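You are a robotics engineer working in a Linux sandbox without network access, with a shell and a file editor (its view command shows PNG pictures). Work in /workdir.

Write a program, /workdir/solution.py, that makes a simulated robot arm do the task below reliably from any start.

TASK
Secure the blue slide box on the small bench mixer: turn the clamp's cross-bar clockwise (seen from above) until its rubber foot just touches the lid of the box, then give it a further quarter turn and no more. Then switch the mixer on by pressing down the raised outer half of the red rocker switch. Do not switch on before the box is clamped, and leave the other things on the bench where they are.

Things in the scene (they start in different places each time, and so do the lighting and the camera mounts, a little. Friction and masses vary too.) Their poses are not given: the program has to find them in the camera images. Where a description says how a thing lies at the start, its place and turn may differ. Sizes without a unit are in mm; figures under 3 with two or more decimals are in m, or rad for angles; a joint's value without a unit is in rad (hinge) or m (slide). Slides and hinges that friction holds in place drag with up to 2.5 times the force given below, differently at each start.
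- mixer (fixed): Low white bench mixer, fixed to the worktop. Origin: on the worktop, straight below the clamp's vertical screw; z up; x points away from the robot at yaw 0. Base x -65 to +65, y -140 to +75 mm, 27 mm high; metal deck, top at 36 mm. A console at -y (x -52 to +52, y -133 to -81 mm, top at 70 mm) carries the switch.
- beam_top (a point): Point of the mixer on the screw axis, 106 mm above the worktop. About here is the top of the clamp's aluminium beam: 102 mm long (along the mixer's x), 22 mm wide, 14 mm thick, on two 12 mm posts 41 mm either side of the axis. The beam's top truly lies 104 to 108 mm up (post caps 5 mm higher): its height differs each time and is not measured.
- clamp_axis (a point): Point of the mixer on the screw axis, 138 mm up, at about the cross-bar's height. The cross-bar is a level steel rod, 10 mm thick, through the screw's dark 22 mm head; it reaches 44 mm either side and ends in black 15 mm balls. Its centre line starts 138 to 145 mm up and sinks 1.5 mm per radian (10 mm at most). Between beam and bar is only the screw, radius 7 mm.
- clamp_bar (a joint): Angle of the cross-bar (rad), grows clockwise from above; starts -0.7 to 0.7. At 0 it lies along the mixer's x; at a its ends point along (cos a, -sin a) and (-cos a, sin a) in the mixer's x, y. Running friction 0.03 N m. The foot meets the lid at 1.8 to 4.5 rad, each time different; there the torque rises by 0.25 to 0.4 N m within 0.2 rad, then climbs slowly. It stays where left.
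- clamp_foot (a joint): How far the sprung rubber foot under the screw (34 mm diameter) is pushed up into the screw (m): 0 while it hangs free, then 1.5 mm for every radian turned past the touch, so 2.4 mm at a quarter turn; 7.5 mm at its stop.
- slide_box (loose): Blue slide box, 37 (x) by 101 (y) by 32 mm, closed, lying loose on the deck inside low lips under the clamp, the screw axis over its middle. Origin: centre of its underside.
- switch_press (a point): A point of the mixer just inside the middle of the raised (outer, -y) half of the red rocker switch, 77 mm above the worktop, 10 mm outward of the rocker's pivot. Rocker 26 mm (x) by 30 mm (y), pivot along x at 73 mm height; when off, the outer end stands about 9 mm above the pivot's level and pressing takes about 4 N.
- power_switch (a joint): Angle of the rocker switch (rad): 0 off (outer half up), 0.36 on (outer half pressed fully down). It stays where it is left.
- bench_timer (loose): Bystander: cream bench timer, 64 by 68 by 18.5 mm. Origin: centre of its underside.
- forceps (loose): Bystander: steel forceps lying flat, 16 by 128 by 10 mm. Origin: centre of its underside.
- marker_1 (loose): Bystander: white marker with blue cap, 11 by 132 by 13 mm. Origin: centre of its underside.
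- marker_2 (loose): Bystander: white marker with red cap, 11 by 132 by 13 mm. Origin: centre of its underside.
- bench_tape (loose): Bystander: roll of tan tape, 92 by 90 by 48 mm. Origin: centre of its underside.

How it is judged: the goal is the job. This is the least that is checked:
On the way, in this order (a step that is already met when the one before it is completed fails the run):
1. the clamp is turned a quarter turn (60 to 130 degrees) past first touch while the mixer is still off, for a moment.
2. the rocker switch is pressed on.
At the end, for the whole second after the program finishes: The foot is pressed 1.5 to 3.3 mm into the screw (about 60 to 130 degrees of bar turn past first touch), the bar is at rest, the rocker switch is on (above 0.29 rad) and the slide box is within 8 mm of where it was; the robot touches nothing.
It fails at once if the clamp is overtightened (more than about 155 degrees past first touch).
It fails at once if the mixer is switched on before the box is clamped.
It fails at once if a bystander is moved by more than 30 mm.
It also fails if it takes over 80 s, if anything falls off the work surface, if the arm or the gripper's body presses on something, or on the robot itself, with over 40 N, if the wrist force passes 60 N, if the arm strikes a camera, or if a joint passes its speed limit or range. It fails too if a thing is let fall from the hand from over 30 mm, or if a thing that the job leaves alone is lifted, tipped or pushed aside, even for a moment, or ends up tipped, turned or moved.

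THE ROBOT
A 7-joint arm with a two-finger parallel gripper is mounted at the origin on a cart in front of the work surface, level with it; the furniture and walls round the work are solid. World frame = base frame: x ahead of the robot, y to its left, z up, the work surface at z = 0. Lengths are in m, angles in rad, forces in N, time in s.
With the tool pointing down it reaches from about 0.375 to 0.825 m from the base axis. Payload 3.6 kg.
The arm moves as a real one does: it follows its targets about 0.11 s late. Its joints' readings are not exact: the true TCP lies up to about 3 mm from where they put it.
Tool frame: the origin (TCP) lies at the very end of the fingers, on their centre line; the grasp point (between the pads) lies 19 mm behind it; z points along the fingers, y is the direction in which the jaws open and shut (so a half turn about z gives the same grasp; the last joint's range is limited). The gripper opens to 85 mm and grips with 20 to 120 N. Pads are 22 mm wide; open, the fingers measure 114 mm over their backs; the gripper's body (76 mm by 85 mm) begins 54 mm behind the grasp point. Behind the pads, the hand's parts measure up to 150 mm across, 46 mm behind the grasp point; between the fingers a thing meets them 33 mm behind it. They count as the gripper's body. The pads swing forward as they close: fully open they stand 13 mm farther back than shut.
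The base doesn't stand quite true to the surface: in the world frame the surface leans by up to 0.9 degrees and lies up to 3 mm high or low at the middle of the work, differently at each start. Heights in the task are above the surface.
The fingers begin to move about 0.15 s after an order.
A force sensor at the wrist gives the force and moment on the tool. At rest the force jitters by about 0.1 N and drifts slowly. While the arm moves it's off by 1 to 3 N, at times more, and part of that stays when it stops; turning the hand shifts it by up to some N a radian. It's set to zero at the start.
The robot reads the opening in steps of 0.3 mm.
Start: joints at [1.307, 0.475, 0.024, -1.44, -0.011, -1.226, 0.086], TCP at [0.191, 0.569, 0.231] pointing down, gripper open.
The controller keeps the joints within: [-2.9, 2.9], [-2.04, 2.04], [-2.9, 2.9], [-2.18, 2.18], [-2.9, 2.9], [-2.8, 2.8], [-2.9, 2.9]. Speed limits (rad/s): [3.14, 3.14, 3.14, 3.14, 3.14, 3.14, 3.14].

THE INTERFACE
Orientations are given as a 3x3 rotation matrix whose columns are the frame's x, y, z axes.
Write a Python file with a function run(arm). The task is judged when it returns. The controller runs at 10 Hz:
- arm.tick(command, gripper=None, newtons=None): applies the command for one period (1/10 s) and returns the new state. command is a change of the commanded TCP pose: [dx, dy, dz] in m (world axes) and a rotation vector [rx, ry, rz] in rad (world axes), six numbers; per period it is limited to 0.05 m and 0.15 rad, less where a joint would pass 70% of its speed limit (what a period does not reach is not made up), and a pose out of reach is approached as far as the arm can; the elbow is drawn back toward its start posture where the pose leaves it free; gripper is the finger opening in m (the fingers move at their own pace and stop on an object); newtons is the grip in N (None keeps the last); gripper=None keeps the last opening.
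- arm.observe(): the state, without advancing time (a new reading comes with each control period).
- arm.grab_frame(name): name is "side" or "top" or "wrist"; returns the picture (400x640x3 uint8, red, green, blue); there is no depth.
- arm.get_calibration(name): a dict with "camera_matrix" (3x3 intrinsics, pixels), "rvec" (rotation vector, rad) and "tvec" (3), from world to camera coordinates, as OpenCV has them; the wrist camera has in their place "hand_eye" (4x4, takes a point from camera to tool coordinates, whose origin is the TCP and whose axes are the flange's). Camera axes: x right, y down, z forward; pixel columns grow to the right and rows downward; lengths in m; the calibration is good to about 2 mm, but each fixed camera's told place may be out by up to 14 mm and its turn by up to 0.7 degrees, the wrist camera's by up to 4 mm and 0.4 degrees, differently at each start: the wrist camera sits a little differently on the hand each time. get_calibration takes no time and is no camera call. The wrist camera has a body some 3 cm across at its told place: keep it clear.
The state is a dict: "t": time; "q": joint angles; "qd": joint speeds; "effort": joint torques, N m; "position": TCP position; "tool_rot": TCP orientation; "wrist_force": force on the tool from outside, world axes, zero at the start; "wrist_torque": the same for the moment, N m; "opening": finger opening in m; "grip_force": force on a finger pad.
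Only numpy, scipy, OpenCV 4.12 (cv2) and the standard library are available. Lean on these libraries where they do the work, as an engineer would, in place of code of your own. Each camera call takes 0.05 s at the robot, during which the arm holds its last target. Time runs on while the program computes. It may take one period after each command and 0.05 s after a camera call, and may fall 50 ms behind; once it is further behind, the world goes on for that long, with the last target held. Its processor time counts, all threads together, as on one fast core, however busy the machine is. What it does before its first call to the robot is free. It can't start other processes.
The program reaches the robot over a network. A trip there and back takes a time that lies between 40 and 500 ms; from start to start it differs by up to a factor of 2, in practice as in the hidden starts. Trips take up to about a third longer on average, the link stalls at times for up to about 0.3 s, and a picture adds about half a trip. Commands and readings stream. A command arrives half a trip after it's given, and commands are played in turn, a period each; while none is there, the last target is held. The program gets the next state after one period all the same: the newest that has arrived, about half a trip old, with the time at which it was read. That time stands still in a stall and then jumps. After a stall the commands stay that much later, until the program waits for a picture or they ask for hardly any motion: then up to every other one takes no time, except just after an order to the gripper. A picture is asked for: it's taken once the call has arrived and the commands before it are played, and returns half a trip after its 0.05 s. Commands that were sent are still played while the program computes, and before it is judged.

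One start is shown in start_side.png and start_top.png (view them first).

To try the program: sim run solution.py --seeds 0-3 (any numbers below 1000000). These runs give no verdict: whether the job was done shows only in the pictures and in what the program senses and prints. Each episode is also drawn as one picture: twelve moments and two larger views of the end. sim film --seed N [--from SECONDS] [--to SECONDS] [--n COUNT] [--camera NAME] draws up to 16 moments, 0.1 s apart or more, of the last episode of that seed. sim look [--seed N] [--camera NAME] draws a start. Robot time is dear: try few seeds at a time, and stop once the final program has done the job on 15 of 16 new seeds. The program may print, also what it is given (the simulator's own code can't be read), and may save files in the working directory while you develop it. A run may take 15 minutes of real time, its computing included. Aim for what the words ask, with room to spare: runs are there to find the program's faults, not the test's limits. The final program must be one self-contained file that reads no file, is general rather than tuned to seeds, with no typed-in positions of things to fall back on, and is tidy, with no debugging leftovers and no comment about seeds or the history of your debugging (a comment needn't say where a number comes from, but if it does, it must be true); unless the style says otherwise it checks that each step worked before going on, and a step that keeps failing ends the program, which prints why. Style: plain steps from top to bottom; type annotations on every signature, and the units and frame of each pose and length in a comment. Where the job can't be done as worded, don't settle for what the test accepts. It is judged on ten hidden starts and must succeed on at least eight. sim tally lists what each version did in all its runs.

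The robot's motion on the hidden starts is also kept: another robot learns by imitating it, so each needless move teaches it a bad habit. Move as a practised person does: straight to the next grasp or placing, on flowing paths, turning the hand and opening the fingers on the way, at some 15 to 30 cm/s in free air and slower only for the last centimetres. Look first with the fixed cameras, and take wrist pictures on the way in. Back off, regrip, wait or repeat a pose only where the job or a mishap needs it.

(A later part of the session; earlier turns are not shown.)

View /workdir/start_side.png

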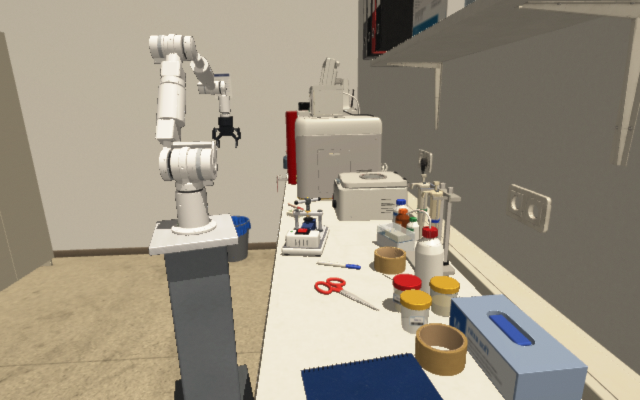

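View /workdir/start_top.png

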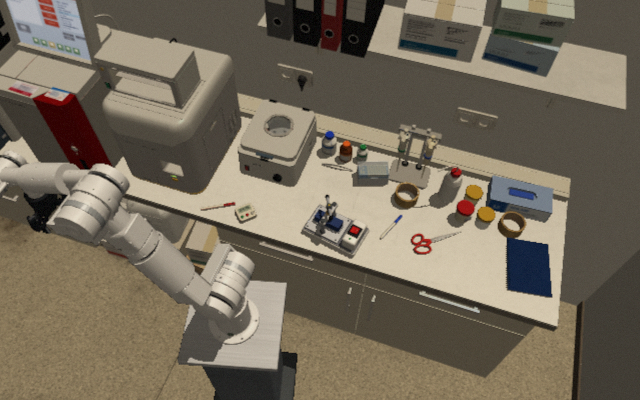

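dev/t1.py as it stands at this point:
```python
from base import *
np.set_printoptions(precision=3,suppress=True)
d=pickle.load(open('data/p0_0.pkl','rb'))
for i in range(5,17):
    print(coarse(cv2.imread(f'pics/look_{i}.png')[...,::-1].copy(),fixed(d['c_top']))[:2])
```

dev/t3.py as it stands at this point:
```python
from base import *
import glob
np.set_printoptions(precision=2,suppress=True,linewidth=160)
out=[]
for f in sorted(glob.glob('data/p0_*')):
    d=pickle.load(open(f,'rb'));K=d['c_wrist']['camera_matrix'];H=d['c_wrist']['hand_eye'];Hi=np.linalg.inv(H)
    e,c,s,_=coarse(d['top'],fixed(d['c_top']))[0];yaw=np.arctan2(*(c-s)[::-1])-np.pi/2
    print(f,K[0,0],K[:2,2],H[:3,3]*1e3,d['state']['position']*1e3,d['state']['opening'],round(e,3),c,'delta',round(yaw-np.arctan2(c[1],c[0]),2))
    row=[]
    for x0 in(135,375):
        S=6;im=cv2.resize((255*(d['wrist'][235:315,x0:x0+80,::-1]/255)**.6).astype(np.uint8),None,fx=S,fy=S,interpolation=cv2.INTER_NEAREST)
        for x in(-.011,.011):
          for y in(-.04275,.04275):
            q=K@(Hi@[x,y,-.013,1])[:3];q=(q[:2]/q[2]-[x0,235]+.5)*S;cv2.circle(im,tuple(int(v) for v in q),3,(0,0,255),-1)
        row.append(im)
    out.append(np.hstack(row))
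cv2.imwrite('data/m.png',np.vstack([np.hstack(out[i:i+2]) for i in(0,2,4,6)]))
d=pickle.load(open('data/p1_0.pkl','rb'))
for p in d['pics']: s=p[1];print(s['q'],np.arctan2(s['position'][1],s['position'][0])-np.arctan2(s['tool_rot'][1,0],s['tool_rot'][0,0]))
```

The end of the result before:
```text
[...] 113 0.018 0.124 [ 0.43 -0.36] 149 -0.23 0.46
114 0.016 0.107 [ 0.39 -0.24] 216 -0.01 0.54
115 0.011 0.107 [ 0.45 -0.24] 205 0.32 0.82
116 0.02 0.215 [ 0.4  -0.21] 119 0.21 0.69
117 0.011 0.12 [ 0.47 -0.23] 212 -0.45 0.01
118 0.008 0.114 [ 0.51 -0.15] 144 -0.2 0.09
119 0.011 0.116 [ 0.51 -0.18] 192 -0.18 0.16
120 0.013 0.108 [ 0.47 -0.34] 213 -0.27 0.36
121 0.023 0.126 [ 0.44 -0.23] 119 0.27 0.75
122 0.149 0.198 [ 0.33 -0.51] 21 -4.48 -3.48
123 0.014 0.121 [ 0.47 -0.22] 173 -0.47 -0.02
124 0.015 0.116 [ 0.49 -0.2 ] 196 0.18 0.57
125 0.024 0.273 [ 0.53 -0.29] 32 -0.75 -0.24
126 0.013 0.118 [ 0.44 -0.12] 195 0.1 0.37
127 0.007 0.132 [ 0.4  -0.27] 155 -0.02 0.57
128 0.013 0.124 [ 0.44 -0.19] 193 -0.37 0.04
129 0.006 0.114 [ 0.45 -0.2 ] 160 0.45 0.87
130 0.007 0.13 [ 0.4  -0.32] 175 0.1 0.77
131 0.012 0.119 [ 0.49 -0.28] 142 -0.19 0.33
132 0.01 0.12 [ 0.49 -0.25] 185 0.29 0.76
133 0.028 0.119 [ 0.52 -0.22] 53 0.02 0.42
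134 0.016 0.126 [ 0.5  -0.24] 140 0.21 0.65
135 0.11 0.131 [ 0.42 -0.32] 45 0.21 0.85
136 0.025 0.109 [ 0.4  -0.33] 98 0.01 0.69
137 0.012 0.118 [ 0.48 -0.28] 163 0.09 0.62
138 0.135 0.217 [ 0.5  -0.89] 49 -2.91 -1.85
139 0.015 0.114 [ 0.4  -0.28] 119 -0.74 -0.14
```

```bash
cd /workdir; python3 -c "
import cv2,numpy as np
ims=[cv2.resize(cv2.imread(f'data/lt/{i}.png')[170:280,270:400],None,fx=4,fy=4,interpolation=cv2.INTER_NEAREST) for i in (100,122,125,133,135,138)]
w=np.hstack([cv2.resize(cv2.imread(f'data/lw/{i}.png'),(520,325)) for i in (110,123,100)])
cv2.imwrite('data/m.png',np.vstack([np.hstack(ims[i:i+3]) for i in (0,3)]+[w]))
for i in (100,122,125,133,135,138):
    a=cv2.imread(f'data/lt/{i}.png')[200:260,290:370].reshape(-1,3).astype(int)
    print(i,a[np.argsort(a[:,2]-a[:,0])[[10,50,100,150]]].tolist(),a[np.argsort(a[:,1]-a[:,2])[[5,30]]].tolist(),np.median(a,0))
"
```

View /workdir/data/m.png

```text
100 [[227, 230, 226], [226, 231, 227], [171, 181, 176], [75, 85, 85]] [[57, 68, 209], [51, 58, 70]] [196. 224. 225.]
122 [[91, 70, 64], [57, 55, 54], [50, 50, 52], [92, 95, 98]] [[161, 182, 195], [159, 180, 192]] [160. 183. 192.]
125 [[142, 148, 144], [156, 168, 162], [137, 150, 146], [48, 58, 59]] [[51, 63, 200], [55, 66, 173]] [174. 205. 198.]
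133 [[68, 70, 73], [130, 141, 138], [121, 133, 130], [66, 72, 76]] [[131, 151, 164], [136, 156, 169]] [149. 170. 175.]
135 [[82, 62, 56], [82, 61, 58], [47, 38, 40], [40, 37, 36]] [[102, 146, 173], [142, 168, 188]] [139. 168. 185.]
138 [[96, 70, 67], [86, 67, 61], [63, 61, 58], [80, 79, 79]] [[161, 176, 189], [159, 177, 189]] [161. 179. 189.]
```

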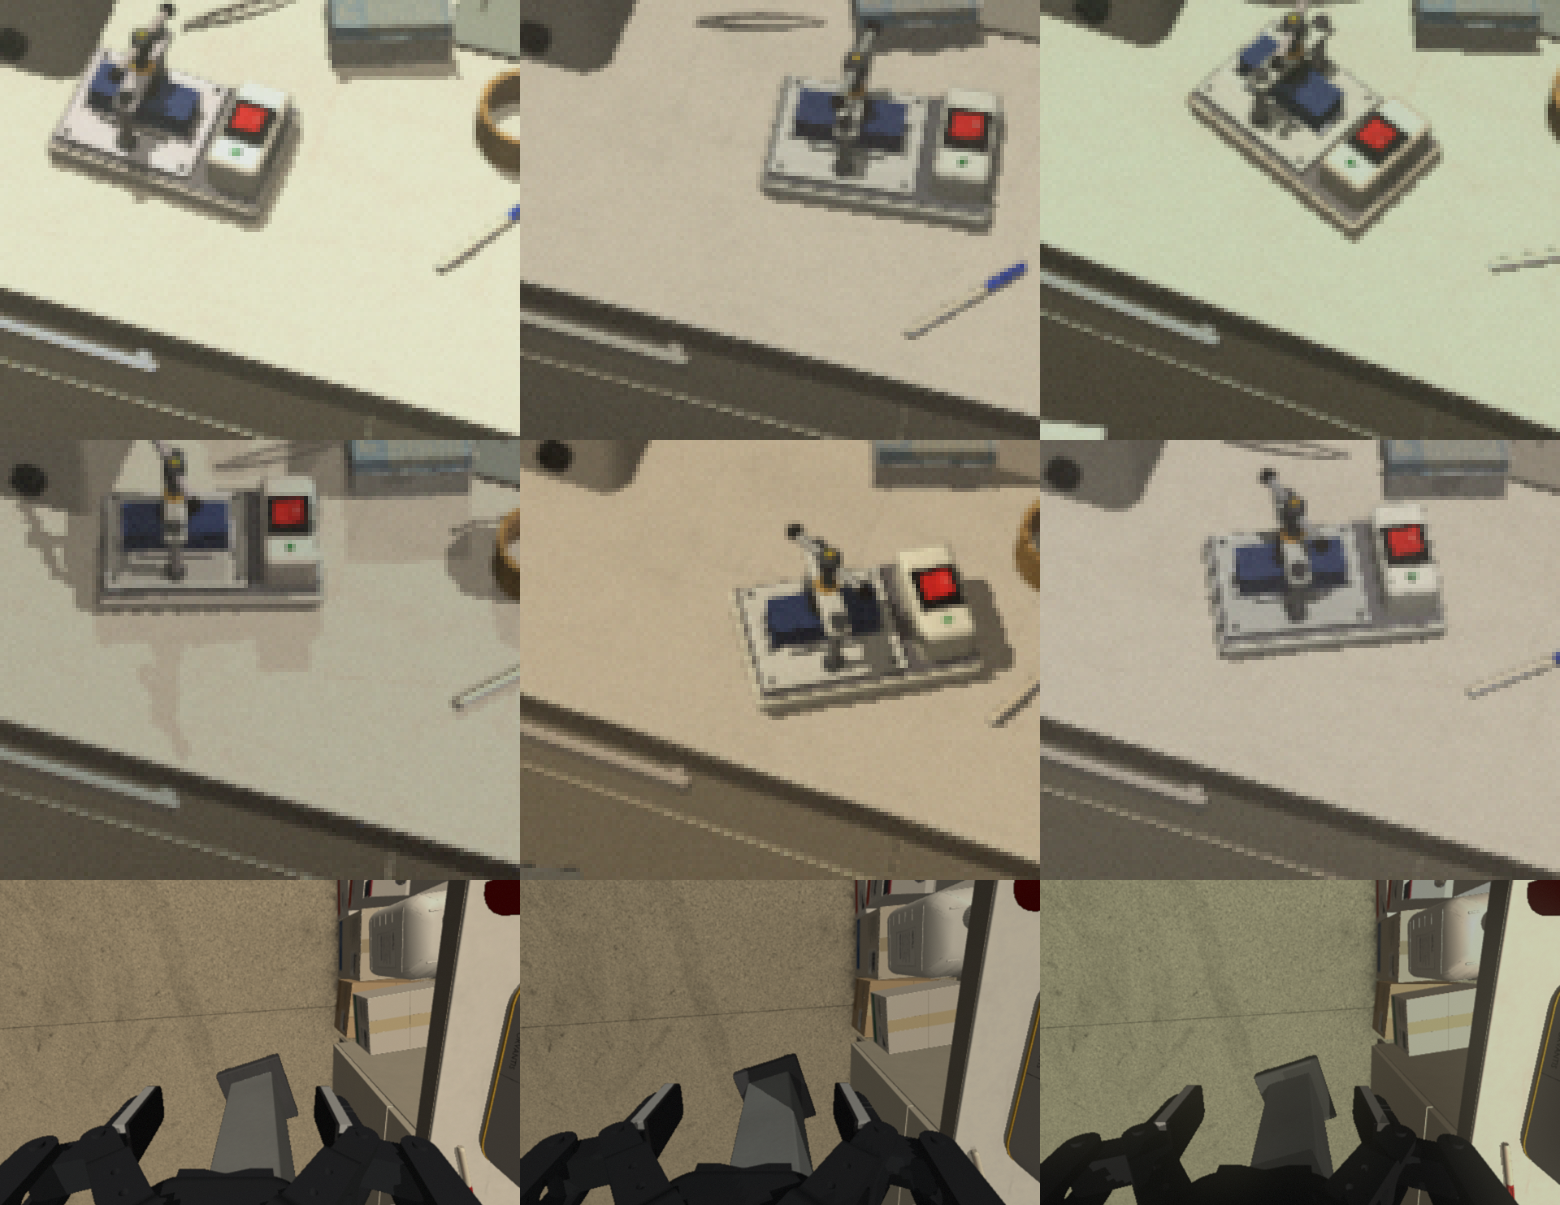

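```bash
cd /workdir; cat > solution.py <<'E'
"""Clamp the slide box on the bench mixer, then switch the mixer on.

The cross-bar may need more turn than the last joint has, so it is not gripped:
the shut fingertips crank one of its balls round in a single sweep, and the
wrist force tells where the foot meets the lid.

Lengths are in m, angles in rad, forces in N. Points are in the world frame
unless a comment says otherwise. A yaw is the anticlockwise angle about world z
from world x to a frame's x axis. A bar angle is clockwise from the mixer's x.
"""
from typing import Any, NamedTuple

import cv2
import numpy as np
from scipy.interpolate import BSpline
from scipy.ndimage import map_coordinates
from scipy.optimize import least_squares
from scipy.spatial.transform import Rotation

# The mixer. Heights are above the worktop.
BOX_SIZE = (0.037, 0.101)     # m, mixer x and y
BOX_HEIGHT = 0.060            # m, mid-height of what shows of the box
BAR_HEIGHT = 0.1415           # m, usual height of the bar's centre line at bar angle 0
BAR_REACH = 0.044             # m, screw axis to ball centre
BALL_RADIUS = 0.0075          # m
DOT_RISE = 0.010              # m, yellow dot on the screw head above the bar's centre line
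PITCH = 0.0015                # m of sinking per rad
TOUCH_RANGE = (1.8, 4.5)      # rad, bar angles at which the foot can meet the lid
TOUCH_RAMP = 0.2              # rad over which the torque rises there
ROCKER_SIZE = (0.026, 0.030)  # m, mixer x and y
ROCKER_OFFSET = 0.107         # m, screw axis to the rocker's middle, along mixer -y
ROCKER_HEIGHT = 0.079         # m, middle of the rocker's top face
ROCKER_OFF_HEIGHT = 0.082     # m, the rocker's outer end when off

# The hand. Lengths are in the tool frame.
PAD_HALF_WIDTH = 0.011        # m, along x
SHUT_HALF_THICKNESS = 0.012   # m, along y, where the shut fingers meet the ball
OPEN_TIP_Z = -0.013           # m, the pads' ends when fully open
WRIST_RANGE = 2.7             # rad, use of the last joint either way

# The motion.
PERIOD = 0.1                  # s
ACCELERATION = 0.45           # m/s^2
TURN_RATE = 1.35              # rad/s
TURN_ACCELERATION = 3.0       # rad/s^2
INNER_REACH = 0.40            # m from the base axis that the way in keeps
LOOK_HEIGHT = 0.23            # m, world z of the TCP for the wrist picture
CRANK_RADIUS = 0.043          # m, TCP from the screw axis, along the bar
CRANK_DEPTH = 0.011           # m, TCP below the bar's centre line
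RUN_UP = 0.2                  # rad behind the ball at which the fingers join its circle
RUN_UP_RATE = 0.7             # rad/s at which they meet the ball
PRESS_OFFSET = 0.018          # m, TCP outward of the rocker's middle, along mixer -y
UP = np.array([0.0, 0.0, 1.0])


class StepFailed(Exception):
    """A step did not work; the message says why."""


class Camera(NamedTuple):
    """A pinhole camera placed in some frame (world or tool), z being that frame's."""

    matrix: np.ndarray  # 3x3 intrinsics, pixels
    rot: np.ndarray     # camera axes in the frame
    origin: np.ndarray  # m, in the frame

    def project(self, points: np.ndarray) -> np.ndarray:
        """Pixels (column, row) of points (m, in the frame)."""
        rays = (points - self.origin) @ self.rot @ self.matrix.T
        return rays[..., :2] / rays[..., 2:]

    def on_plane(self, pixels: np.ndarray, z: float) -> np.ndarray:
        """Points (m, in the frame) where the pixels' rays have the given z (m)."""
        rays = np.insert(np.asarray(pixels, float), 2, 1.0, axis=-1)
        rays = rays @ np.linalg.inv(self.matrix).T @ self.rot.T
        return self.origin + rays * (z - self.origin[2]) / rays[..., 2:]


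class Mixer(NamedTuple):
    """The mixer as measured with the wrist camera."""

    hub: np.ndarray     # m, world: middle of the cross-bar before it is turned
    rocker: np.ndarray  # m, world: middle of the rocker's top face
    yaw: float          # rad, world
    bar_angle: float    # rad, before it is turned


def heading(yaw: float | np.ndarray) -> np.ndarray:
    """Level unit vectors (world) at the given yaws (rad)."""
    return np.stack([np.cos(yaw), np.sin(yaw), np.zeros_like(yaw)], axis=-1)


def yaw_of(vector: np.ndarray) -> float:
    """Yaw (rad) of a world vector."""
    return float(np.arctan2(vector[1], vector[0]))


def within_wrist_range(yaw: float, position: np.ndarray) -> float:
    """The tool yaw (rad) nearest to yaw that the last joint allows at position (m, world)."""
    return float(np.clip(yaw, yaw_of(position) - WRIST_RANGE, yaw_of(position) + WRIST_RANGE))


class Hand:
    """The downward-pointing tool: its commanded pose and the newest state."""

    def __init__(self, arm: Any) -> None:
        self.arm = arm
        self.state = arm.observe()
        self.position = np.array(self.state["position"])  # m, world
        self.rot = np.array(self.state["tool_rot"])       # tool axes, world
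        self.yaw = yaw_of(self.rot[:, 0])                 # rad, world, never wrapped

    def step(self, position: np.ndarray, yaw: float) -> None:
        """Command a TCP position (m, world) and yaw (rad) for one period, fingers shut."""
        rot = Rotation.from_euler("xz", [np.pi, yaw]).as_matrix()
        turn = Rotation.from_matrix(rot @ self.rot.T).as_rotvec()
        self.state = self.arm.tick(np.r_[position - self.position, turn], gripper=0.0, newtons=60.0)
        self.position, self.rot, self.yaw = position, rot, yaw

    def sweep(self, poses: list[tuple[np.ndarray, float]], speed: float, end_speed: float = 0.0) -> None:
        """Move past the poses (m and rad, world) to the last, rounding the corners; speeds in m/s."""
        corners = np.array([[*point, yaw] for point, yaw in [(self.position, self.yaw), *poses]])
        degree = min(2, len(poses))
        knots = np.pad(np.linspace(0, 1, len(corners) - degree + 1), degree, mode="edge")
        path = BSpline(knots, corners, degree)(np.linspace(0, 1, 300))
        moves = np.diff(path, axis=0)
        # A turn counts as the distance covered in the time that it takes.
        lengths = np.maximum(np.linalg.norm(moves[:, :3], axis=1), abs(moves[:, 3]) * speed / TURN_RATE)
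        along = np.r_[0.0, np.cumsum(lengths)]  # m
        done, pace = 0.0, 0.0                   # m, m/s
        while done < along[-1]:
            left = along[-1] - done
            braking = min(np.sqrt(1.5 * ACCELERATION * left), 4.0 * left) + max(end_speed, 0.008)
            pace = min(pace + ACCELERATION * PERIOD, speed, braking)
            done += pace * PERIOD
            pose = np.array([np.interp(done, along, column) for column in path.T])
            self.step(pose[:3], pose[3])


# ---------------------------------------------------------------- seeing

def colour_masks(picture: np.ndarray) -> dict[str, np.ndarray]:
    """Red, blue and yellow pixels, once the light's tint has been taken out."""
    sample = picture[::4, ::4].reshape(-1, 3).astype(np.float32)
    brightness = sample.sum(axis=1)
    white = np.median(sample[brightness >= np.percentile(brightness, 75)], axis=0)
    r, g, b = cv2.split(picture * (white.mean() / white))
    return {
        "red": (r > 1.7 * np.maximum(g, b)) & (r > g + 20),
        "blue": (b > 1.3 * r) & (b > 1.2 * g) & (b > r + 10),
        "yellow": (g > 1.5 * b) & (g > b + 18) & (g > 0.7 * r) & (g < 1.1 * r),
    }


def blobs(mask: np.ndarray, least: int) -> list[np.ndarray]:
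    """Pixels (column, row) of each connected patch that has at least so many."""
    count, labels, stats, _ = cv2.connectedComponentsWithStats(mask.astype(np.uint8))
    return [np.argwhere(labels[y:y + h, x:x + w] == label)[:, ::-1] + (x, y)
            for label, (x, y, w, h, area) in zip(range(1, count), stats[1:]) if area >= least]


def fit_rectangle(points: np.ndarray, size: tuple[float, float]) -> tuple[np.ndarray, float]:
    """Middle (m, world) of the level rectangle round points, and its misfit (m) to size (m)."""
    middle, sides, _ = cv2.minAreaRect(points[:, :2].astype(np.float32))
    return np.array([*middle, points[0, 2]]), float(abs(np.sort(sides) - size).sum())


def edge_index(profile: np.ndarray) -> float:
    """Fractional index at which a brightness profile steps up from black."""
    peak = int(np.argmax(np.diff(np.log(profile + 10.0))))
    near = np.arange(max(peak - 2, 0), min(peak + 3, len(profile) - 1))
    return float(np.average(near + 0.5, weights=np.diff(profile)[near].clip(1e-6)))


def locate_mixer(arm: Any) -> tuple[np.ndarray, float]:
    """Rough middle of the box (m, world) and mixer yaw (rad), from the top camera."""
    told = arm.get_calibration("top")
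    rot = Rotation.from_rotvec(np.ravel(told["rvec"])).as_matrix().T
    camera = Camera(np.array(told["camera_matrix"]), rot, -rot @ np.ravel(told["tvec"]))
    ways = heading(np.radians(np.arange(0, 360, 3)))
    for _ in range(3):
        masks = colour_masks(arm.grab_frame("top"))
        blue = camera.on_plane(np.vstack([np.empty((0, 2)), *blobs(masks["blue"], 8)]), BOX_HEIGHT)
        # The mixer is the rocker-sized red patch with a box-sized blue one in line with it.
        best, least_misfit = None, 0.06  # m
        for patch in blobs(masks["red"], 15):
            rocker, rocker_misfit = fit_rectangle(camera.on_plane(patch, ROCKER_HEIGHT), ROCKER_SIZE)
            near = blue[np.linalg.norm(blue - rocker, axis=1) < 0.18]
            inside = ((abs((near - rocker) @ ways.T - ROCKER_OFFSET) < BOX_SIZE[1] / 2 + 0.012)
                      & (abs((near - rocker) @ np.cross(UP, ways).T) < BOX_SIZE[0] / 2 + 0.015))
            near = near[inside[:, inside.sum(axis=0).argmax()]]
            if len(near) < 30:
                continue
            box, box_misfit = fit_rectangle(near, BOX_SIZE)
            misfit = rocker_misfit + box_misfit + abs(np.linalg.norm((box - rocker)[:2]) - ROCKER_OFFSET)
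            if misfit < least_misfit:
                best, least_misfit = (box, yaw_of(np.cross(box - rocker, UP))), misfit
        if best is not None:
            return best
    raise StepFailed("the top camera shows no blue box beside a red rocker")


def calibrate_wrist_camera(arm: Any) -> Camera:
    """The wrist camera in the tool frame, its place corrected by where it sees the open pads."""
    told = arm.get_calibration("wrist")
    hand_eye = np.array(told["hand_eye"])
    camera = Camera(np.array(told["camera_matrix"]), hand_eye[:3, :3], hand_eye[:3, 3])
    grey = arm.grab_frame("wrist").mean(axis=2)
    opening = arm.observe()["opening"]  # m
    corners = []                        # m, tool: where the pads' front inner corners seem to be
    for side in (-1, 1):
        pad_end = np.array([-0.003, side * opening / 2, OPEN_TIP_Z])  # m, tool
        u, v = np.rint(camera.project(pad_end)).astype(int)
        inward = u + side * np.arange(18, -15, -1)
        inner = inward[0] - side * edge_index(grey[v - 3:v + 4, inward].mean(axis=0))
        column = round(inner + 4 * side)
        front = v - edge_index(grey[v:v - 48:-1, column - 1:column + 2].mean(axis=1))
        on_front, on_inner = camera.on_plane(np.array([[column, front], [inner, v]]), OPEN_TIP_Z)
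        corners.append(np.array([on_front[0], on_inner[1], OPEN_TIP_Z]))
    scale = opening / (corners[1][1] - corners[0][1])
    origin = [PAD_HALF_WIDTH, 0.0, OPEN_TIP_Z] + scale * (camera.origin - np.mean(corners, axis=0))
    if abs(origin - camera.origin).max() > 0.007:
        print("The pads were not seen clearly: keeping the wrist camera's told place.")
        return camera
    return camera._replace(origin=origin)


def find_ball(value: np.ndarray, camera: Camera, guess: np.ndarray, outward: float) -> np.ndarray:
    """Centre pixel of the ball near guess (m, world), whose rod points along the yaw outward (rad)."""
    centre = camera.project(guess)
    for _ in range(2):
        spokes = camera.project(guess + BALL_RADIUS * heading(outward + np.linspace(-2.1, 2.1, 29)))
        spokes -= camera.project(guess)
        shares = np.linspace(0.4, 1.7, 16)
        profiles = map_coordinates(value, (centre + shares[:, None, None] * spokes).T[::-1], order=1)
        radii = np.interp([edge_index(profile) for profile in profiles], np.arange(len(shares)), shares)
        lengths = np.linalg.norm(spokes, axis=1)  # pixels
        model = np.c_[spokes / lengths[:, None], lengths]
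        fit = least_squares(lambda p: model @ p - radii * lengths, [0.0, 0.0, 1.0], loss="cauchy", f_scale=0.5)
        centre = centre + fit.x[:2]
    return centre


def measure_mixer(picture: np.ndarray, camera: Camera, box: np.ndarray, yaw: float) -> Mixer | None:
    """The mixer in a wrist picture, given its rough box (m, world) and yaw (rad); None if unclear."""
    masks = colour_masks(picture)
    value = picture.max(axis=2).astype(float)

    # The bar: a yellow dot with a black ball on either side of it.
    yaws = yaw + np.linspace(-1.1, 1.1, 89)
    disc = np.vstack([np.zeros(3), 0.55 * BALL_RADIUS * heading(np.arange(8) * np.pi / 4)])
    bars = []
    for patch in blobs(masks["yellow"], 12):
        hub = camera.on_plane(patch.mean(axis=0), BAR_HEIGHT + DOT_RISE) - DOT_RISE * UP
        if np.linalg.norm((hub - box)[:2]) < 0.07:
            balls = hub + BAR_REACH * heading(np.array([yaws, yaws + np.pi]))
            pixels = camera.project(balls[:, :, None] + disc)
            shade = map_coordinates(value, pixels.T[::-1], order=1, cval=255).mean(axis=(0, 2))
            bars.append((shade.min(), hub, yaws[shade.argmin()]))
    if not bars:
        return None
    _, hub, bar_yaw = min(bars, key=lambda bar: bar[0])
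    pixels = np.array([find_ball(value, camera, hub + BAR_REACH * heading(end), end)
                       for end in (bar_yaw, bar_yaw + np.pi)])

    # The balls' known spacing gives their distance from the camera.
    balls = camera.on_plane(pixels, BAR_HEIGHT)
    balls = camera.origin + (balls - camera.origin) * 2 * BAR_REACH / np.linalg.norm(balls[0] - balls[1])
    if np.any(abs(balls.mean(axis=0) - hub) > (0.005, 0.005, 0.014)):
        return None
    hub, bar_yaw = balls.mean(axis=0), yaw_of(balls[0] - balls[1])
    worktop = hub[2] - BAR_HEIGHT + PITCH * (yaw - bar_yaw)  # m, world z

    # The rocker: a whole red rectangle at the right distance from the screw.
    for patch in blobs(masks["red"], 200):
        rocker, misfit = fit_rectangle(camera.on_plane(patch, worktop + ROCKER_HEIGHT), ROCKER_SIZE)
        if misfit < 0.006 and abs(np.linalg.norm((hub - rocker)[:2]) - ROCKER_OFFSET) < 0.008:
            yaw = yaw_of(np.cross(hub - rocker, UP))
            return Mixer(hub, rocker, yaw, yaw - bar_yaw)
    return None


# ---------------------------------------------------------------- acting

def approach_and_measure(hand: Hand, wrist: Camera, box: np.ndarray, yaw: float) -> Mixer:
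    """Bring the wrist camera over the box (m, world) of a mixer at yaw (rad), and measure it."""
    # The wrist winds up anticlockwise on the way, ready to turn with the bar.
    tool_yaw = within_wrist_range(yaw + np.pi, box)
    look = box - wrist.origin[0] * heading(tool_yaw) + 0.02 * heading(yaw - np.pi / 2)  # m, world
    look[2] = LOOK_HEIGHT
    tool_yaw = within_wrist_range(tool_yaw, look)
    # The way in is straight, but for a bow that keeps it within the arm's reach.
    middle = (hand.position + look) / 2
    bow = 2 * max(0.0, INNER_REACH - np.linalg.norm(middle[:2])) * heading(yaw_of(middle))
    way = [(middle + bow, (hand.yaw + tool_yaw) / 2), (look, tool_yaw)]
    for _ in range(3):
        hand.sweep(way, 0.30)
        hand.step(hand.position, hand.yaw)  # the arm runs a period behind
        picture = hand.arm.grab_frame("wrist")
        state = hand.arm.observe()
        camera = Camera(wrist.matrix, state["tool_rot"] @ wrist.rot,
                        state["position"] + state["tool_rot"] @ wrist.origin)
        mixer = measure_mixer(picture, camera, box, yaw)
        if mixer is not None:
            return mixer
        way = [(hand.position + 0.02 * heading(yaw - np.pi / 2) + 0.005 * UP, tool_yaw)]
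    raise StepFailed("the wrist camera does not show the cross-bar and the rocker clearly")


class Crank(NamedTuple):
    """The circle on which the shut fingertips push one ball of the cross-bar."""

    mixer: Mixer
    end: float  # rad: 0 for the ball that lies along mixer +x at bar angle 0, pi for the other

    def outward(self, angle: float) -> np.ndarray:
        """Unit vector (world) from the screw to the ball at a bar angle (rad)."""
        return heading(self.mixer.yaw + self.end - angle)

    def backward(self, angle: float) -> np.ndarray:
        """Unit vector (world) against the ball's travel at a bar angle (rad)."""
        return np.cross(UP, self.outward(angle))

    def pose(self, angle: float) -> tuple[np.ndarray, float]:
        """TCP position (m, world) and tool yaw (rad) that push the bar to a bar angle (rad)."""
        position = self.mixer.hub + CRANK_RADIUS * self.outward(angle)
        position[2] -= CRANK_DEPTH + PITCH * (angle - self.mixer.bar_angle)
        # The hand turns with the bar wherever the wrist can, so that the fingers do not rub.
        square = self.mixer.yaw + np.pi - angle
        yaw = within_wrist_range(square, position)
        finger = np.hypot(PAD_HALF_WIDTH * np.sin(yaw - square), SHUT_HALF_THICKNESS * np.cos(yaw - square))
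        return position + (BALL_RADIUS + finger) * self.backward(angle), yaw

    def reading(self, state: dict[str, Any], commanded: float) -> tuple[float, float]:
        """Bar angle (rad) and resisting torque (N m) in a state that trails the commanded angle (rad)."""
        lever = state["position"] - self.mixer.hub  # m, world
        lag = yaw_of(lever) - yaw_of(self.pose(commanded)[0] - self.mixer.hub)
        angle = commanded - yaw_of(heading(lag))
        return angle, float(BAR_REACH * self.backward(angle) @ state["wrist_force"])


def enter_behind_ball(hand: Hand, mixer: Mixer) -> Crank:
    """Swoop down behind the nearer ball, arriving along its circle."""
    angle = mixer.bar_angle - RUN_UP
    crank = min((Crank(mixer, end) for end in (0.0, np.pi)),
                key=lambda option: np.linalg.norm(option.pose(angle)[0] - hand.position))
    entry, yaw = crank.pose(angle)
    behind = entry + 0.012 * crank.backward(angle)  # m, world
    hand.sweep([(behind + 0.05 * UP, yaw), (behind + 0.003 * UP, yaw), (entry, yaw)],
               0.18, RUN_UP_RATE * CRANK_RADIUS)
    return crank


def find_touch(readings: list[tuple[float, float]]) -> float | None:
    """Bar angle (rad) at which the torque stepped up for good, given (rad, N m) readings, or None."""
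    angles, torques = np.array(readings).T
    best, least_error = None, np.inf
    for touch in np.arange(TOUCH_RANGE[0] - 0.4, angles[-1] - TOUCH_RAMP, 0.02):
        before = torques[(angles < touch) & (angles > touch - 0.8)]
        after = torques[angles > touch + TOUCH_RAMP]
        if len(before) < 3 or len(after) < 2 or np.median(after[:5]) - np.median(before) < 0.15:
            continue
        model = np.c_[np.ones_like(angles), angles, np.clip((angles - touch) / TOUCH_RAMP, 0, 1)]
        error = np.sum((model @ np.linalg.lstsq(model, torques, rcond=None)[0] - torques) ** 2)
        if error < least_error:
            best, least_error = float(touch), error
    return best


def tighten_clamp(hand: Hand, crank: Crank) -> float:
    """Crank to a quarter turn past the touch; returns the last commanded bar angle (rad)."""
    angle, rate = crank.mixer.bar_angle - RUN_UP, RUN_UP_RATE
    readings = []
    while True:
        angle += rate * PERIOD
        hand.step(*crank.pose(angle))
        readings.append(crank.reading(hand.state, angle))
        if np.linalg.norm(hand.state["wrist_force"]) > 30.0:
            raise StepFailed("the cross-bar resists far too much")
        touch = find_touch(readings)
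        goal = (readings[-1][0] - 0.35 if touch is None else touch) + np.pi / 2
        if touch is None and readings[-1][0] > TOUCH_RANGE[1] + 0.7:
            raise StepFailed("the foot was not felt to meet the lid")
        if touch is not None and angle > goal - 0.005:
            print("touch", touch)
            return angle
        left = max(goal - angle, 0.0)
        top = RUN_UP_RATE if angle < crank.mixer.bar_angle else TURN_RATE
        rate = min(rate + TURN_ACCELERATION * PERIOD, top, np.sqrt(1.5 * TURN_ACCELERATION * left), left / PERIOD)


def move_to_rocker(hand: Hand, crank: Crank, angle: float) -> None:
    """Leave the ball at a bar angle (rad) and arc over the bar to just above the rocker."""
    mixer = crank.mixer
    hover = mixer.rocker + PRESS_OFFSET * heading(mixer.yaw - np.pi / 2)  # m, world
    hover[2] += ROCKER_OFF_HEIGHT - ROCKER_HEIGHT + 0.006
    # With the jaws along the mixer's x, the hand's narrow side faces the clamp.
    yaw = min((mixer.yaw - np.pi / 2, mixer.yaw + np.pi / 2), key=lambda option: abs(option - hand.yaw))
    clear = hand.position + 0.008 * crank.backward(angle) + 0.004 * UP  # m, world
    over = hand.position[2] + CRANK_DEPTH + DOT_RISE + 0.022            # m, world z
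    hand.sweep([(clear, hand.yaw), (np.r_[clear[:2], over], hand.yaw),
                (np.r_[hover[:2], over], (hand.yaw + 3 * yaw) / 4), (hover + 0.02 * UP, yaw), (hover, yaw)],
               0.18, 0.01)


def press_rocker(hand: Hand, mixer: Mixer) -> None:
    rest = hand.state["wrist_force"][2]
    for _ in range(35):
        hand.step(hand.position - 0.0007 * UP, hand.yaw)
        if hand.state["wrist_force"][2] - rest > 20:
            break


def run(arm: Any) -> None:
    """Do the job, or stop at the first step that fails and say why."""
    hand = Hand(arm)
    try:
        box, yaw = locate_mixer(arm)
        wrist = calibrate_wrist_camera(arm)
        mixer = approach_and_measure(hand, wrist, box, yaw)
        crank = enter_behind_ball(hand, mixer)
        angle = tighten_clamp(hand, crank)
        move_to_rocker(hand, crank, angle)
        press_rocker(hand, mixer)
    except StepFailed as failure:
        print(f"Stopped: {failure}.")
    hand.sweep([(hand.position + 0.04 * UP, hand.yaw)], 0.15)
E
cat > dev/tail.py <<'E'

import pickle as _pk, time as _tm
_run=run; _L={'ticks':[],'pics':[],'calls':[]}
def _wrap(n):
    f=globals()[n]
    def g(*a):
        i=len(_L['ticks']);t=_tm.process_time();r=f(*a)
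        pl=lambda x: tuple(pl(y) for y in x) if isinstance(x,tuple) else (None if isinstance(x,(Hand,_A)) else x)
        _L['calls'].append((n,i,len(_L['ticks']),pl(a),pl(r),_tm.process_time()-t));return r
    globals()[n]=g
for _n in 'locate_mixer calibrate_wrist_camera measure_mixer enter_behind_ball tighten_clamp move_to_rocker press_rocker'.split(): _wrap(_n)
class _A:
    def __init__(s,a): s.a=a; s.p=np.array(a.observe()['position']); s.observe=a.observe; s.get_calibration=a.get_calibration
    def tick(s,c,**k):
        st=s.a.tick(c,**k); s.p=s.p+c[:3]; _L['ticks'].append((s.p,np.array(c),st)); return st
    def grab_frame(s,n):
        im=s.a.grab_frame(n); _L['pics'].append((n,im,s.a.observe())); return im
def run(arm):
    a=_A(arm)
    try:
        _run(a); a.grab_frame('wrist'); a.grab_frame('side')
    finally:
        f='data/r_%d.pkl'%int(_L['pics'][0][1].sum()); _pk.dump(_L,open(f,'wb')); print('LOG',f)
E
cat > dev/go.sh <<'E'
cat solution.py dev/tail.py > dev/logged.py
sim run dev/logged.py --seeds $1 | tee data/out.txt
awk '/^seed [0-9]+:/{s=$2;sub(":","",s)} /LOG/{system("mv " $2 " data/s" s ".pkl")}' data/out.txt
E
cat > dev/t5.py <<'E'
import sys;sys.path.insert(0,'.')
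from solution import *
import pickle,glob,time
np.set_printoptions(precision=2,suppress=True,linewidth=160)
d=pickle.load(open('data/p0_0.pkl','rb'))
class A:
    def get_calibration(s,n): return d['c_'+n]
    def observe(s): return d['state']
    def grab_frame(s,n): return cv2.imread(f'data/l{n[0]}/{i}.png')[...,::-1].copy()
O=[]
for i in range(100,140):
    t=time.time();b,y=locate_mixer(A());t=time.time()-t;o=(calibrate_wrist_camera(A()).origin-d['c_wrist']['hand_eye'][:3,3])*1e3;O.append(o)
    print(i,b,round(y,2),o,round(t,3))
print(np.mean(O,0),np.std(O,0))
A.grab_frame=lambda s,n:d[n]
w=calibrate_wrist_camera(A());b,y=locate_mixer(A())
for im,s,_,_ in pickle.load(open('data/p1_0.pkl','rb'))['pics']:
    print(measure_mixer(im,Camera(w.matrix,s['tool_rot']@w.rot,(s['position']+s['tool_rot']@w.origin)),b,y))
E
sed -i 's/precision=2/precision=4/' dev/t5.py; python3 dev/t5.py
```

```text
100 [ 0.5073 -0.1951  0.06  ] -0.37 [3.5962 0.4453 1.0755] 0.046
101 [ 0.505  -0.3311  0.06  ] -0.11 [ 2.6301 -0.2524  2.2626] 0.032
102 [ 0.4208 -0.2177  0.06  ] 0.2 [-0.77    0.5816 -2.1159] 0.031
103 [ 0.3989 -0.1698  0.06  ] 0.34 [ 2.5112 -1.7576  0.6732] 0.034
104 [ 0.5232 -0.21    0.06  ] -0.28 [3.0297 1.0628 1.7038] 0.032
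105 [ 0.5046 -0.1698  0.06  ] 0.05 [ 0.2515 -3.4175  1.5039] 0.031
106 [ 0.4989 -0.2281  0.06  ] -0.23 [ 0.5044 -0.4079  2.2009] 0.037
107 [ 0.4787 -0.311   0.06  ] -0.24 [ 1.1037 -0.9638 -0.4931] 0.058
108 [ 0.508 -0.221  0.06 ] -0.12 [ 3.7649  0.4351 -1.0991] 0.038
109 [ 0.4713 -0.1796  0.06  ] -0.13 [-0.083  -3.6553  1.6121] 0.037
110 [ 0.4982 -0.2186  0.06  ] -0.01 [ 2.9443 -0.0398  2.9278] 0.042
111 [ 0.4355 -0.2045  0.06  ] -0.1 [ 2.198  -0.711   1.1543] 0.044
112 [ 0.4547 -0.2186  0.06  ] -0.47 [ 0.3903 -2.2177  1.7388] 0.036
113 [ 0.424  -0.3566  0.06  ] -0.19 [-2.6262 -0.3719  1.4627] 0.027
114 [ 0.3929 -0.2424  0.06  ] -0.03 [ 2.3828 -0.0288 -0.9436] 0.028
115 [ 0.4529 -0.2434  0.06  ] 0.3 [-0.6964  0.4121 -2.7996] 0.032
116 [ 0.3954 -0.2082  0.06  ] 0.24 [-1.4425  2.1371  0.6021] 0.03
117 [ 0.471 -0.227  0.06 ] -0.45 [-0.1319 -0.0877 -2.7803] 0.03
118 [ 0.5122 -0.1538  0.06  ] -0.21 [ 0.6085  1.4085 -0.5429] 0.027
119 [ 0.5046 -0.1749  0.06  ] -0.2 [ 4.6656 -0.9827  2.8898] 0.031
120 [ 0.4746 -0.3442  0.06  ] -0.29 [ 0.99    1.9533 -0.0716] 0.03
121 [ 0.4361 -0.2299  0.06  ] 0.32 [-0.9518 -2.4731  2.399 ] 0.035
122 [ 0.4933 -0.3693  0.06  ] -0.19 [ 2.0891 -0.6077 -1.3777] 0.035
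123 [ 0.4653 -0.221   0.06  ] -0.47 [1.9657 0.5121 2.4454] 0.026
124 [ 0.4887 -0.2014  0.06  ] 0.15 [ 3.5613 -0.2366 -0.4271] 0.035
125 [ 0.5316 -0.2935  0.06  ] -0.74 [ 0.6102 -1.3536  1.5443] 0.03
126 [ 0.4403 -0.1197  0.06  ] 0.05 [1.7498 1.3768 0.6557] 0.033
127 [ 0.4002 -0.268   0.06  ] -0.05 [ 2.4388  1.2945 -0.7636] 0.029
128 [ 0.4415 -0.192   0.06  ] -0.37 [-1.8815 -2.1012  1.0885] 0.031
129 [ 0.4508 -0.2012  0.06  ] 0.43 [ 2.5767  1.67   -0.4145] 0.036
130 [ 0.4012 -0.3153  0.06  ] 0.05 [ 2.9293 -3.4417  0.5473] 0.033
131 [ 0.4866 -0.2755  0.06  ] -0.21 [ 0.3218  1.5118 -0.2838] 0.031
132 [ 0.4874 -0.2484  0.06  ] 0.28 [ 0.8246 -1.5463  2.328 ] 0.033
133 [ 0.5151 -0.2235  0.06  ] 0.09 [-1.5344  0.2145  2.1881] 0.032
134 [ 0.4996 -0.239   0.06  ] 0.19 [-1.3915  2.8218 -0.7204] 0.032
135 [ 0.4243 -0.3455  0.06  ] 0.26 [ 1.9522  1.3438 -2.7994] 0.031
136 [ 0.4019 -0.326   0.06  ] -0.01 [ 1.1416  3.2807 -0.7371] 0.023
137 [ 0.4847 -0.2799  0.06  ] 0.07 [-1.7671 -1.2793  0.3672] 0.028
138 [ 0.4784 -0.295   0.06  ] 0.17 [-0.3157  4.6724  1.5663] 0.03
139 [ 0.3951 -0.2755  0.06  ] -0.73 [2.8778 1.1219 2.2406] 0.025
[1.0755 0.0081 0.5202] [1.7956 1.799  1.5862]
Mixer(hub=array([ 0.4585, -0.2475,  0.1448]), rocker=array([ 0.4112, -0.3401,  0.0831]), yaw=-0.4730543150961933, bar_angle=0.5001701478042597)
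Mixer(hub=array([ 0.4573, -0.248 ,  0.1451]), rocker=array([ 0.4102, -0.3403,  0.0834]), yaw=-0.47207528960632034, bar_angle=0.5059756005337102)
None
None
```

```bash
cd /workdir; sed -i 's/^ROCKER_OFFSET = 0.107/ROCKER_OFFSET = 0.105/; s/origin = \[PAD_HALF_WIDTH, 0.0/origin = [PAD_CORNER_X, 0.0/; s/^OPEN_TIP_Z = /PAD_CORNER_X = 0.010          # m, the front corner of a pad as the wrist camera sees it\nOPEN_TIP_Z = /' solution.py
cat > dev/show.py <<'E'
import sys;sys.path.insert(0,'.')
from solution import *
import pickle
np.set_printoptions(precision=1,suppress=True,linewidth=190)
L=pickle.load(open(f'data/s{sys.argv[1]}.pkl','rb'));C={c[0]:c for c in L['calls']}
m,e=C['enter_behind_ball'][4];m=Mixer(*m);cr=Crank(m,e);print(m.hub*1e3,m.rocker*1e3,m[2:],e,[(c[0],round(c[5],3)) for c in L['calls']])
i0=C['enter_behind_ball'][1];i1=C['tighten_clamp'][2] if 'tighten_clamp' in C else len(L['ticks']);a=m.bar_angle
if 'c' in sys.argv[2]:
  for p,c,s in L['ticks'][i0:i1+6]:
    a=cr.reading({**s,'position':p},a)[0];b,t=cr.reading(s,a)[:2];B=np.array([cr.outward(b),cr.backward(b),UP])
    print(f"{s['t']:.2f} cmd {a:.2f} got {b:.2f} tq {t:.2f} q7 {s['q'][6]:.2f}",'F',B@s['wrist_force'],'M',B@s['wrist_torque']*10,'err',B@(s['position']-cr.pose(b)[0])*1e3,s['opening'],round(s['grip_force']))
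if 'p' in sys.argv[2]:
  for p,c,s in L['ticks'][C['move_to_rocker'][2]-8:]:
    print(f"{s['t']:.2f} cmd {(p-m.rocker)[2]*1e3+79:.1f} got {(s['position']-m.rocker)[2]*1e3+79:.1f}",'F',s['wrist_force'],'M',s['wrist_torque']*10,(s['position']-p)*1e3)
E
bash dev/go.sh 0; python3 dev/show.py 0 cp
```

```text
seed 0: ran (12.1 s)
  peaks (forces smoothed over 0.04 s; joint_speed as a share of its limit): {'wrist_N': 9.81, 'joint_speed': 0.48}
  printed:
    Stopped: the foot was not felt to meet the lid.
    LOG data/r_86619234.pkl
seed 0 drawn, picture: /workdir/pics/film_10_0.png
1 run
[ 453.  -248.4  141.4] [ 404.6 -341.6   79.6] (-0.4786426677293542, 0.4782684959878358) 0.0 [('locate_mixer', 0.035), ('calibrate_wrist_camera', 0.014), ('measure_mixer', 0.041), ('enter_behind_ball', 0.016)]
4.59 cmd 1.04 got 1.05 tq -0.06 q7 -2.69 F [ 0.2 -1.3 -0.3] M [-0.5 -0.1  0. ] err [ 45.7  20.7 102.6] 0.0 0
4.68 cmd 0.99 got 1.04 tq -0.08 q7 -2.68 F [ 1.1 -1.8  1.2] M [-0.6 -0.2 -0.1] err [ 45.5  20.6 102.2] 0.0 0
4.79 cmd 0.90 got 1.02 tq -0.08 q7 -2.68 F [ 1.  -1.8 -0.3] M [-0.5 -0.2 -0. ] err [41.8 19.  96.9] 0.0 0
4.89 cmd 0.75 got 0.96 tq -0.06 q7 -2.67 F [ 0.5 -1.3  0.4] M [-0.8 -0.2 -0.1] err [34.9 15.8 91.1] 0.0 0
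4.98 cmd 0.57 got 0.87 tq -0.03 q7 -2.66 F [ 0.7 -0.7  0.8] M [-0.6 -0.3 -0. ] err [27.5 12.5 84.3] 0.0 0
5.09 cmd 0.35 got 0.70 tq -0.09 q7 -2.65 F [-0.5 -2.  -1.1] M [-0.6  0.1 -0. ] err [18.2  8.2 73.6] 0.0 0
5.19 cmd 0.14 got 0.49 tq -0.13 q7 -2.63 F [ 0.6 -2.9 -0.5] M [-0.6  0.2  0. ] err [11.7  5.2 62.2] 0.0 0
5.29 cmd 0.07 got 0.22 tq 0.00 q7 -2.62 F [-0.4  0.1 -0.5] M [0.7 0.7 0. ] err [ 8.7  3.8 50.3] 0.0 0
5.38 cmd 0.12 got 0.08 tq -0.03 q7 -2.62 F [-1.7 -0.7  0.2] M [-0.2  0.7  0. ] err [ 7.5  3.4 38.5] 0.0 0
5.48 cmd 0.20 got 0.03 tq -0.09 q7 -2.62 F [-1.1 -2.1 -0. ] M [-0.4  0.4 -0. ] err [ 6.8  3.2 23.6] 0.0 0
5.59 cmd 0.28 got 0.07 tq -0.03 q7 -2.62 F [-2.  -0.8  0.1] M [-0.1  0.4  0.1] err [ 5.   2.4 11.7] 0.0 0
5.69 cmd 0.35 got 0.17 tq -0.05 q7 -2.63 F [-0.9 -1.1  0.5] M [-0.7  0.2  0. ] err [2.5 1.2 6. ] 0.0 0
5.79 cmd 0.42 got 0.27 tq -0.08 q7 -2.63 F [-0.2 -1.7  0.4] M [-0.7  0.4  0. ] err [1.3 0.6 3.9] 0.0 0
5.88 cmd 0.49 got 0.35 tq -0.07 q7 -2.64 F [-0.3 -1.6  0.6] M [-0.6  0.4 -0. ] err [1.1 0.5 3.3] 0.0 0
5.98 cmd 0.59 got 0.44 tq -0.05 q7 -2.64 F [-0.5 -1.1  0.4] M [-0.3  0.3 -0.1] err [1.  0.5 2.9] 0.0 0
6.09 cmd 0.72 got 0.51 tq 0.03 q7 -2.60 F [-1.2  0.6  1.1] M [1.3 1.1 0.1] err [0.8 0.4 2.3] -0.0 0
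6.18 cmd 0.85 got 0.63 tq -0.05 q7 -2.53 F [-0.7 -1.1  2.1] M [0.8 0.6 0.1] err [0.5 0.2 1.6] -0.0 0
6.29 cmd 0.99 got 0.79 tq -0.08 q7 -2.43 F [ 0.4 -1.9  1.4] M [ 0.8  0.6 -0.1] err [0.2 0.1 0.9] -0.0 0
6.39 cmd 1.12 got 0.92 tq -0.02 q7 -2.32 F [-0.6 -0.4 -0.3] M [ 0.9  1.  -0.1] err [0.3 0.1 0.9] -0.0 0
6.49 cmd 1.26 got 1.03 tq -0.05 q7 -2.21 F [-0.7 -1.1 -1.5] M [ 0.7  0.7 -0.2] err [1.5 0.7 1.6] -0.0 0
6.59 cmd 1.39 got 1.15 tq -0.00 q7 -2.10 F [ 0.1 -0.1 -1.1] M [1.1 0.9 0.1] err [2.4 1.1 2.3] -0.0 0
6.69 cmd 1.53 got 1.27 tq 0.10 q7 -1.99 F [-1.   2.4  0.7] M [ 1.2  1.2 -0. ] err [2.3 1.  2.3] -0.0 0
6.79 cmd 1.66 got 1.40 tq 0.04 q7 -1.87 F [-0.1  0.8  0.1] M [1.  1.3 0. ] err [2.2 1.  2.3] -0.0 0
6.89 cmd 1.80 got 1.53 tq 0.06 q7 -1.76 F [0.1 1.3 2.4] M [ 1.3  0.4 -0.1] err [2.2 1.  1.9] -0.0 0
6.99 cmd 1.93 got 1.66 tq 0.08 q7 -1.64 F [-0.1  1.8  1.5] M [ 1.4  0.1 -0.2] err [2.1 1.  1.3] -0.0 0
7.09 cmd 2.07 got 1.80 tq 0.03 q7 -1.52 F [-0.2  0.7  1.5] M [ 1.2 -0.  -0.2] err [1.9 0.9 0.4] -0.0 0
7.19 cmd 2.20 got 1.93 tq 0.06 q7 -1.41 F [-0.4  1.3  1.8] M [ 1.3 -0.1  0.1] err [ 1.8  0.8 -0.4] -0.0 0
7.29 cmd 2.34 got 2.06 tq 0.07 q7 -1.28 F [0.3 1.5 0.3] M [ 1.4 -0.2 -0.1] err [ 1.6  0.7 -0.5] -0.0 0
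7.39 cmd 2.47 got 2.19 tq 0.06 q7 -1.16 F [-0.4  1.3  2.6] M [1.6 0.1 0. ] err [ 1.6  0.7 -0.5] -0.0 0
7.49 cmd 2.61 got 2.32 tq 0.07 q7 -1.04 F [-0.8  1.6  1.8] M [1.5 0.2 0. ] err [ 1.6  0.7 -0.5] -0.0 0
7.59 cmd 2.74 got 2.45 tq 0.10 q7 -0.91 F [-1.   2.2  0.4] M [ 1.7  0.3 -0.2] err [ 1.7  0.8 -0.4] -0.0 0
7.69 cmd 2.88 got 2.57 tq 0.08 q7 -0.78 F [-0.3  1.8  1.2] M [ 1.6  0.2 -0.3] err [ 1.8  0.8 -0.4] -0.0 0
7.79 cmd 3.01 got 2.69 tq 0.08 q7 -0.65 F [-1.3  1.8  0.5] M [ 1.9  0.2 -0.1] err [ 2.   0.9 -0.3] -0.0 0
7.89 cmd 3.15 got 2.80 tq 0.09 q7 -0.52 F [-1.8  1.9 -0.2] M [ 2.3  0.  -0.2] err [2.2 1.  0.3] -0.0 0
7.98 cmd 3.28 got 2.93 tq 0.14 q7 -0.40 F [-0.2  3.3 -0.9] M [ 2.2 -0.3 -0.3] err [1.7 0.8 1.2] -0.0 0
8.09 cmd 3.42 got 3.08 tq 0.10 q7 -0.25 F [-0.4  2.4  0.5] M [ 2.2 -1.4 -0.2] err [1.2 0.6 1.9] -0.0 0
8.18 cmd 3.55 got 3.20 tq 0.09 q7 -0.13 F [-0.4  2.1  0.3] M [ 2.5 -1.5 -0.2] err [0.3 0.2 2. ] -0.0 1
8.29 cmd 3.69 got 3.34 tq 0.07 q7 0.02 F [-2.2  1.7 -0.1] M [ 2.1 -1.  -0.2] err [-0.4 -0.2  1.9] -0.0 1
8.39 cmd 3.82 got 3.48 tq 0.11 q7 0.16 F [-3.3  2.4  1.9] M [ 1.9  1.2 -0.3] err [-0.1 -0.1  1.4] -0.0 0
8.48 cmd 3.96 got 3.59 tq 0.15 q7 0.28 F [-2.4  3.4  2.3] M [ 2.7  0.1 -0.3] err [0.5 0.2 0.7] -0.0 1
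8.59 cmd 4.09 got 3.73 tq 0.18 q7 0.43 F [-0.6  4.   1.6] M [ 5.2 -3.7  0.2] err [0.5 0.2 0.5] -0.0 2
8.68 cmd 4.23 got 3.85 tq 0.25 q7 0.55 F [0.6 5.6 3.1] M [ 7.7 -7.2  0.4] err [0.5 0.2 0.3] -0.0 3
8.79 cmd 4.36 got 4.01 tq 0.22 q7 0.70 F [1.4 5.1 5. ] M [ 9.3 -7.9  0.5] err [0.6 0.3 0.3] -0.0 3
8.89 cmd 4.50 got 4.20 tq 0.20 q7 0.83 F [-2.5  4.6  2.6] M [ 7.6 -1.9  0.1] err [0.5 0.2 0.4] -0.0 2
8.98 cmd 4.63 got 4.32 tq 0.26 q7 0.96 F [0.4 5.9 6. ] M [ 9.1 -6.8  0.4] err [0.6 0.3 0.3] -0.0 3
9.07 cmd 4.77 got 4.45 tq 0.25 q7 1.08 F [0.8 5.7 5.6] M [ 9.3 -7.9  0.4] err [0.7 0.3 0.3] -0.0 3
9.18 cmd 4.90 got 4.60 tq 0.23 q7 1.22 F [1.8 5.3 5.1] M [ 9.9 -9.   0.6] err [0.8 0.4 0.2] -0.0 3
9.29 cmd 5.04 got 4.76 tq 0.22 q7 1.36 F [2.6 5.1 4.2] M [10.2 -9.5  0.7] err [1.  0.4 0.1] -0.0 3
9.39 cmd 5.17 got 4.90 tq 0.25 q7 1.50 F [0.6 5.8 4.8] M [10.2 -7.6  0.6] err [1.2 0.5 0.1] -0.0 3
9.45 cmd 5.31 got 4.98 tq 0.22 q7 1.57 F [0.8 5.  4.5] M [ 9.9 -5.7  0.4] err [1.4 0.6 0.1] -0.0 3
9.59 cmd 5.44 got 5.16 tq 0.16 q7 1.75 F [1.5 3.6 4.1] M [10.3 -5.5  0.5] err [1.7 0.8 0.1] -0.0 3
9.69 cmd 5.58 got 5.30 tq 0.20 q7 1.88 F [1.1 4.4 3. ] M [10.3 -5.4  0.4] err [1.8 0.8 0. ] -0.0 3
9.79 cmd 5.58 got 5.43 tq 0.23 q7 2.01 F [0.8 5.3 2.9] M [10.4 -5.8  0.3] err [ 1.9  0.9 -0. ] -0.0 3
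9.89 cmd 5.58 got 5.50 tq 0.20 q7 2.09 F [ 2.4  4.6 -3.8] M [11.4 -9.5  0.6] err [1.6 0.7 0.6] -0.0 3
9.99 cmd 5.58 got 5.50 tq 0.20 q7 2.12 F [-1.8  4.6 -3.7] M [ 8.8 -1.1  0. ] err [0.2 0.1 4.5] -0.0 2
10.08 cmd 5.58 got 5.56 tq -0.06 q7 2.15 F [-2.1 -1.5 -0.2] M [-0.7  1.  -0.2] err [-1.5 -0.7 14.3] -0.0 0
10.19 cmd 5.58 got 5.61 tq -0.04 q7 2.17 F [-2.4 -0.9  0.5] M [-0.7  1.  -0.2] err [-1.2 -0.5 26.5] 0.0 0
10.28 cmd 5.58 got 5.61 tq -0.09 q7 2.19 F [-3.  -2.2  0.3] M [-0.6  0.9 -0.1] err [-0.7 -0.3 32.7] 0.0 0
10.38 cmd 5.58 got 5.61 tq -0.08 q7 2.21 F [-2.6 -1.8 -0.1] M [-0.6  0.8 -0.2] err [-0.4 -0.2 37.7] 0.0 0
10.49 cmd 5.58 got 5.61 tq -0.10 q7 2.22 F [-2.4 -2.2 -0.1] M [-0.5  0.8 -0.2] err [-0.  -0.  40.9] 0.0 0
Traceback (most recent call last):
  File "/workdir/dev/show.py", line 13, in <module>
    for p,c,s in L['ticks'][C['move_to_rocker'][2]-8:]:
                            ~^^^^^^^^^^^^^^^^^^
KeyError: 'move_to_rocker'
```

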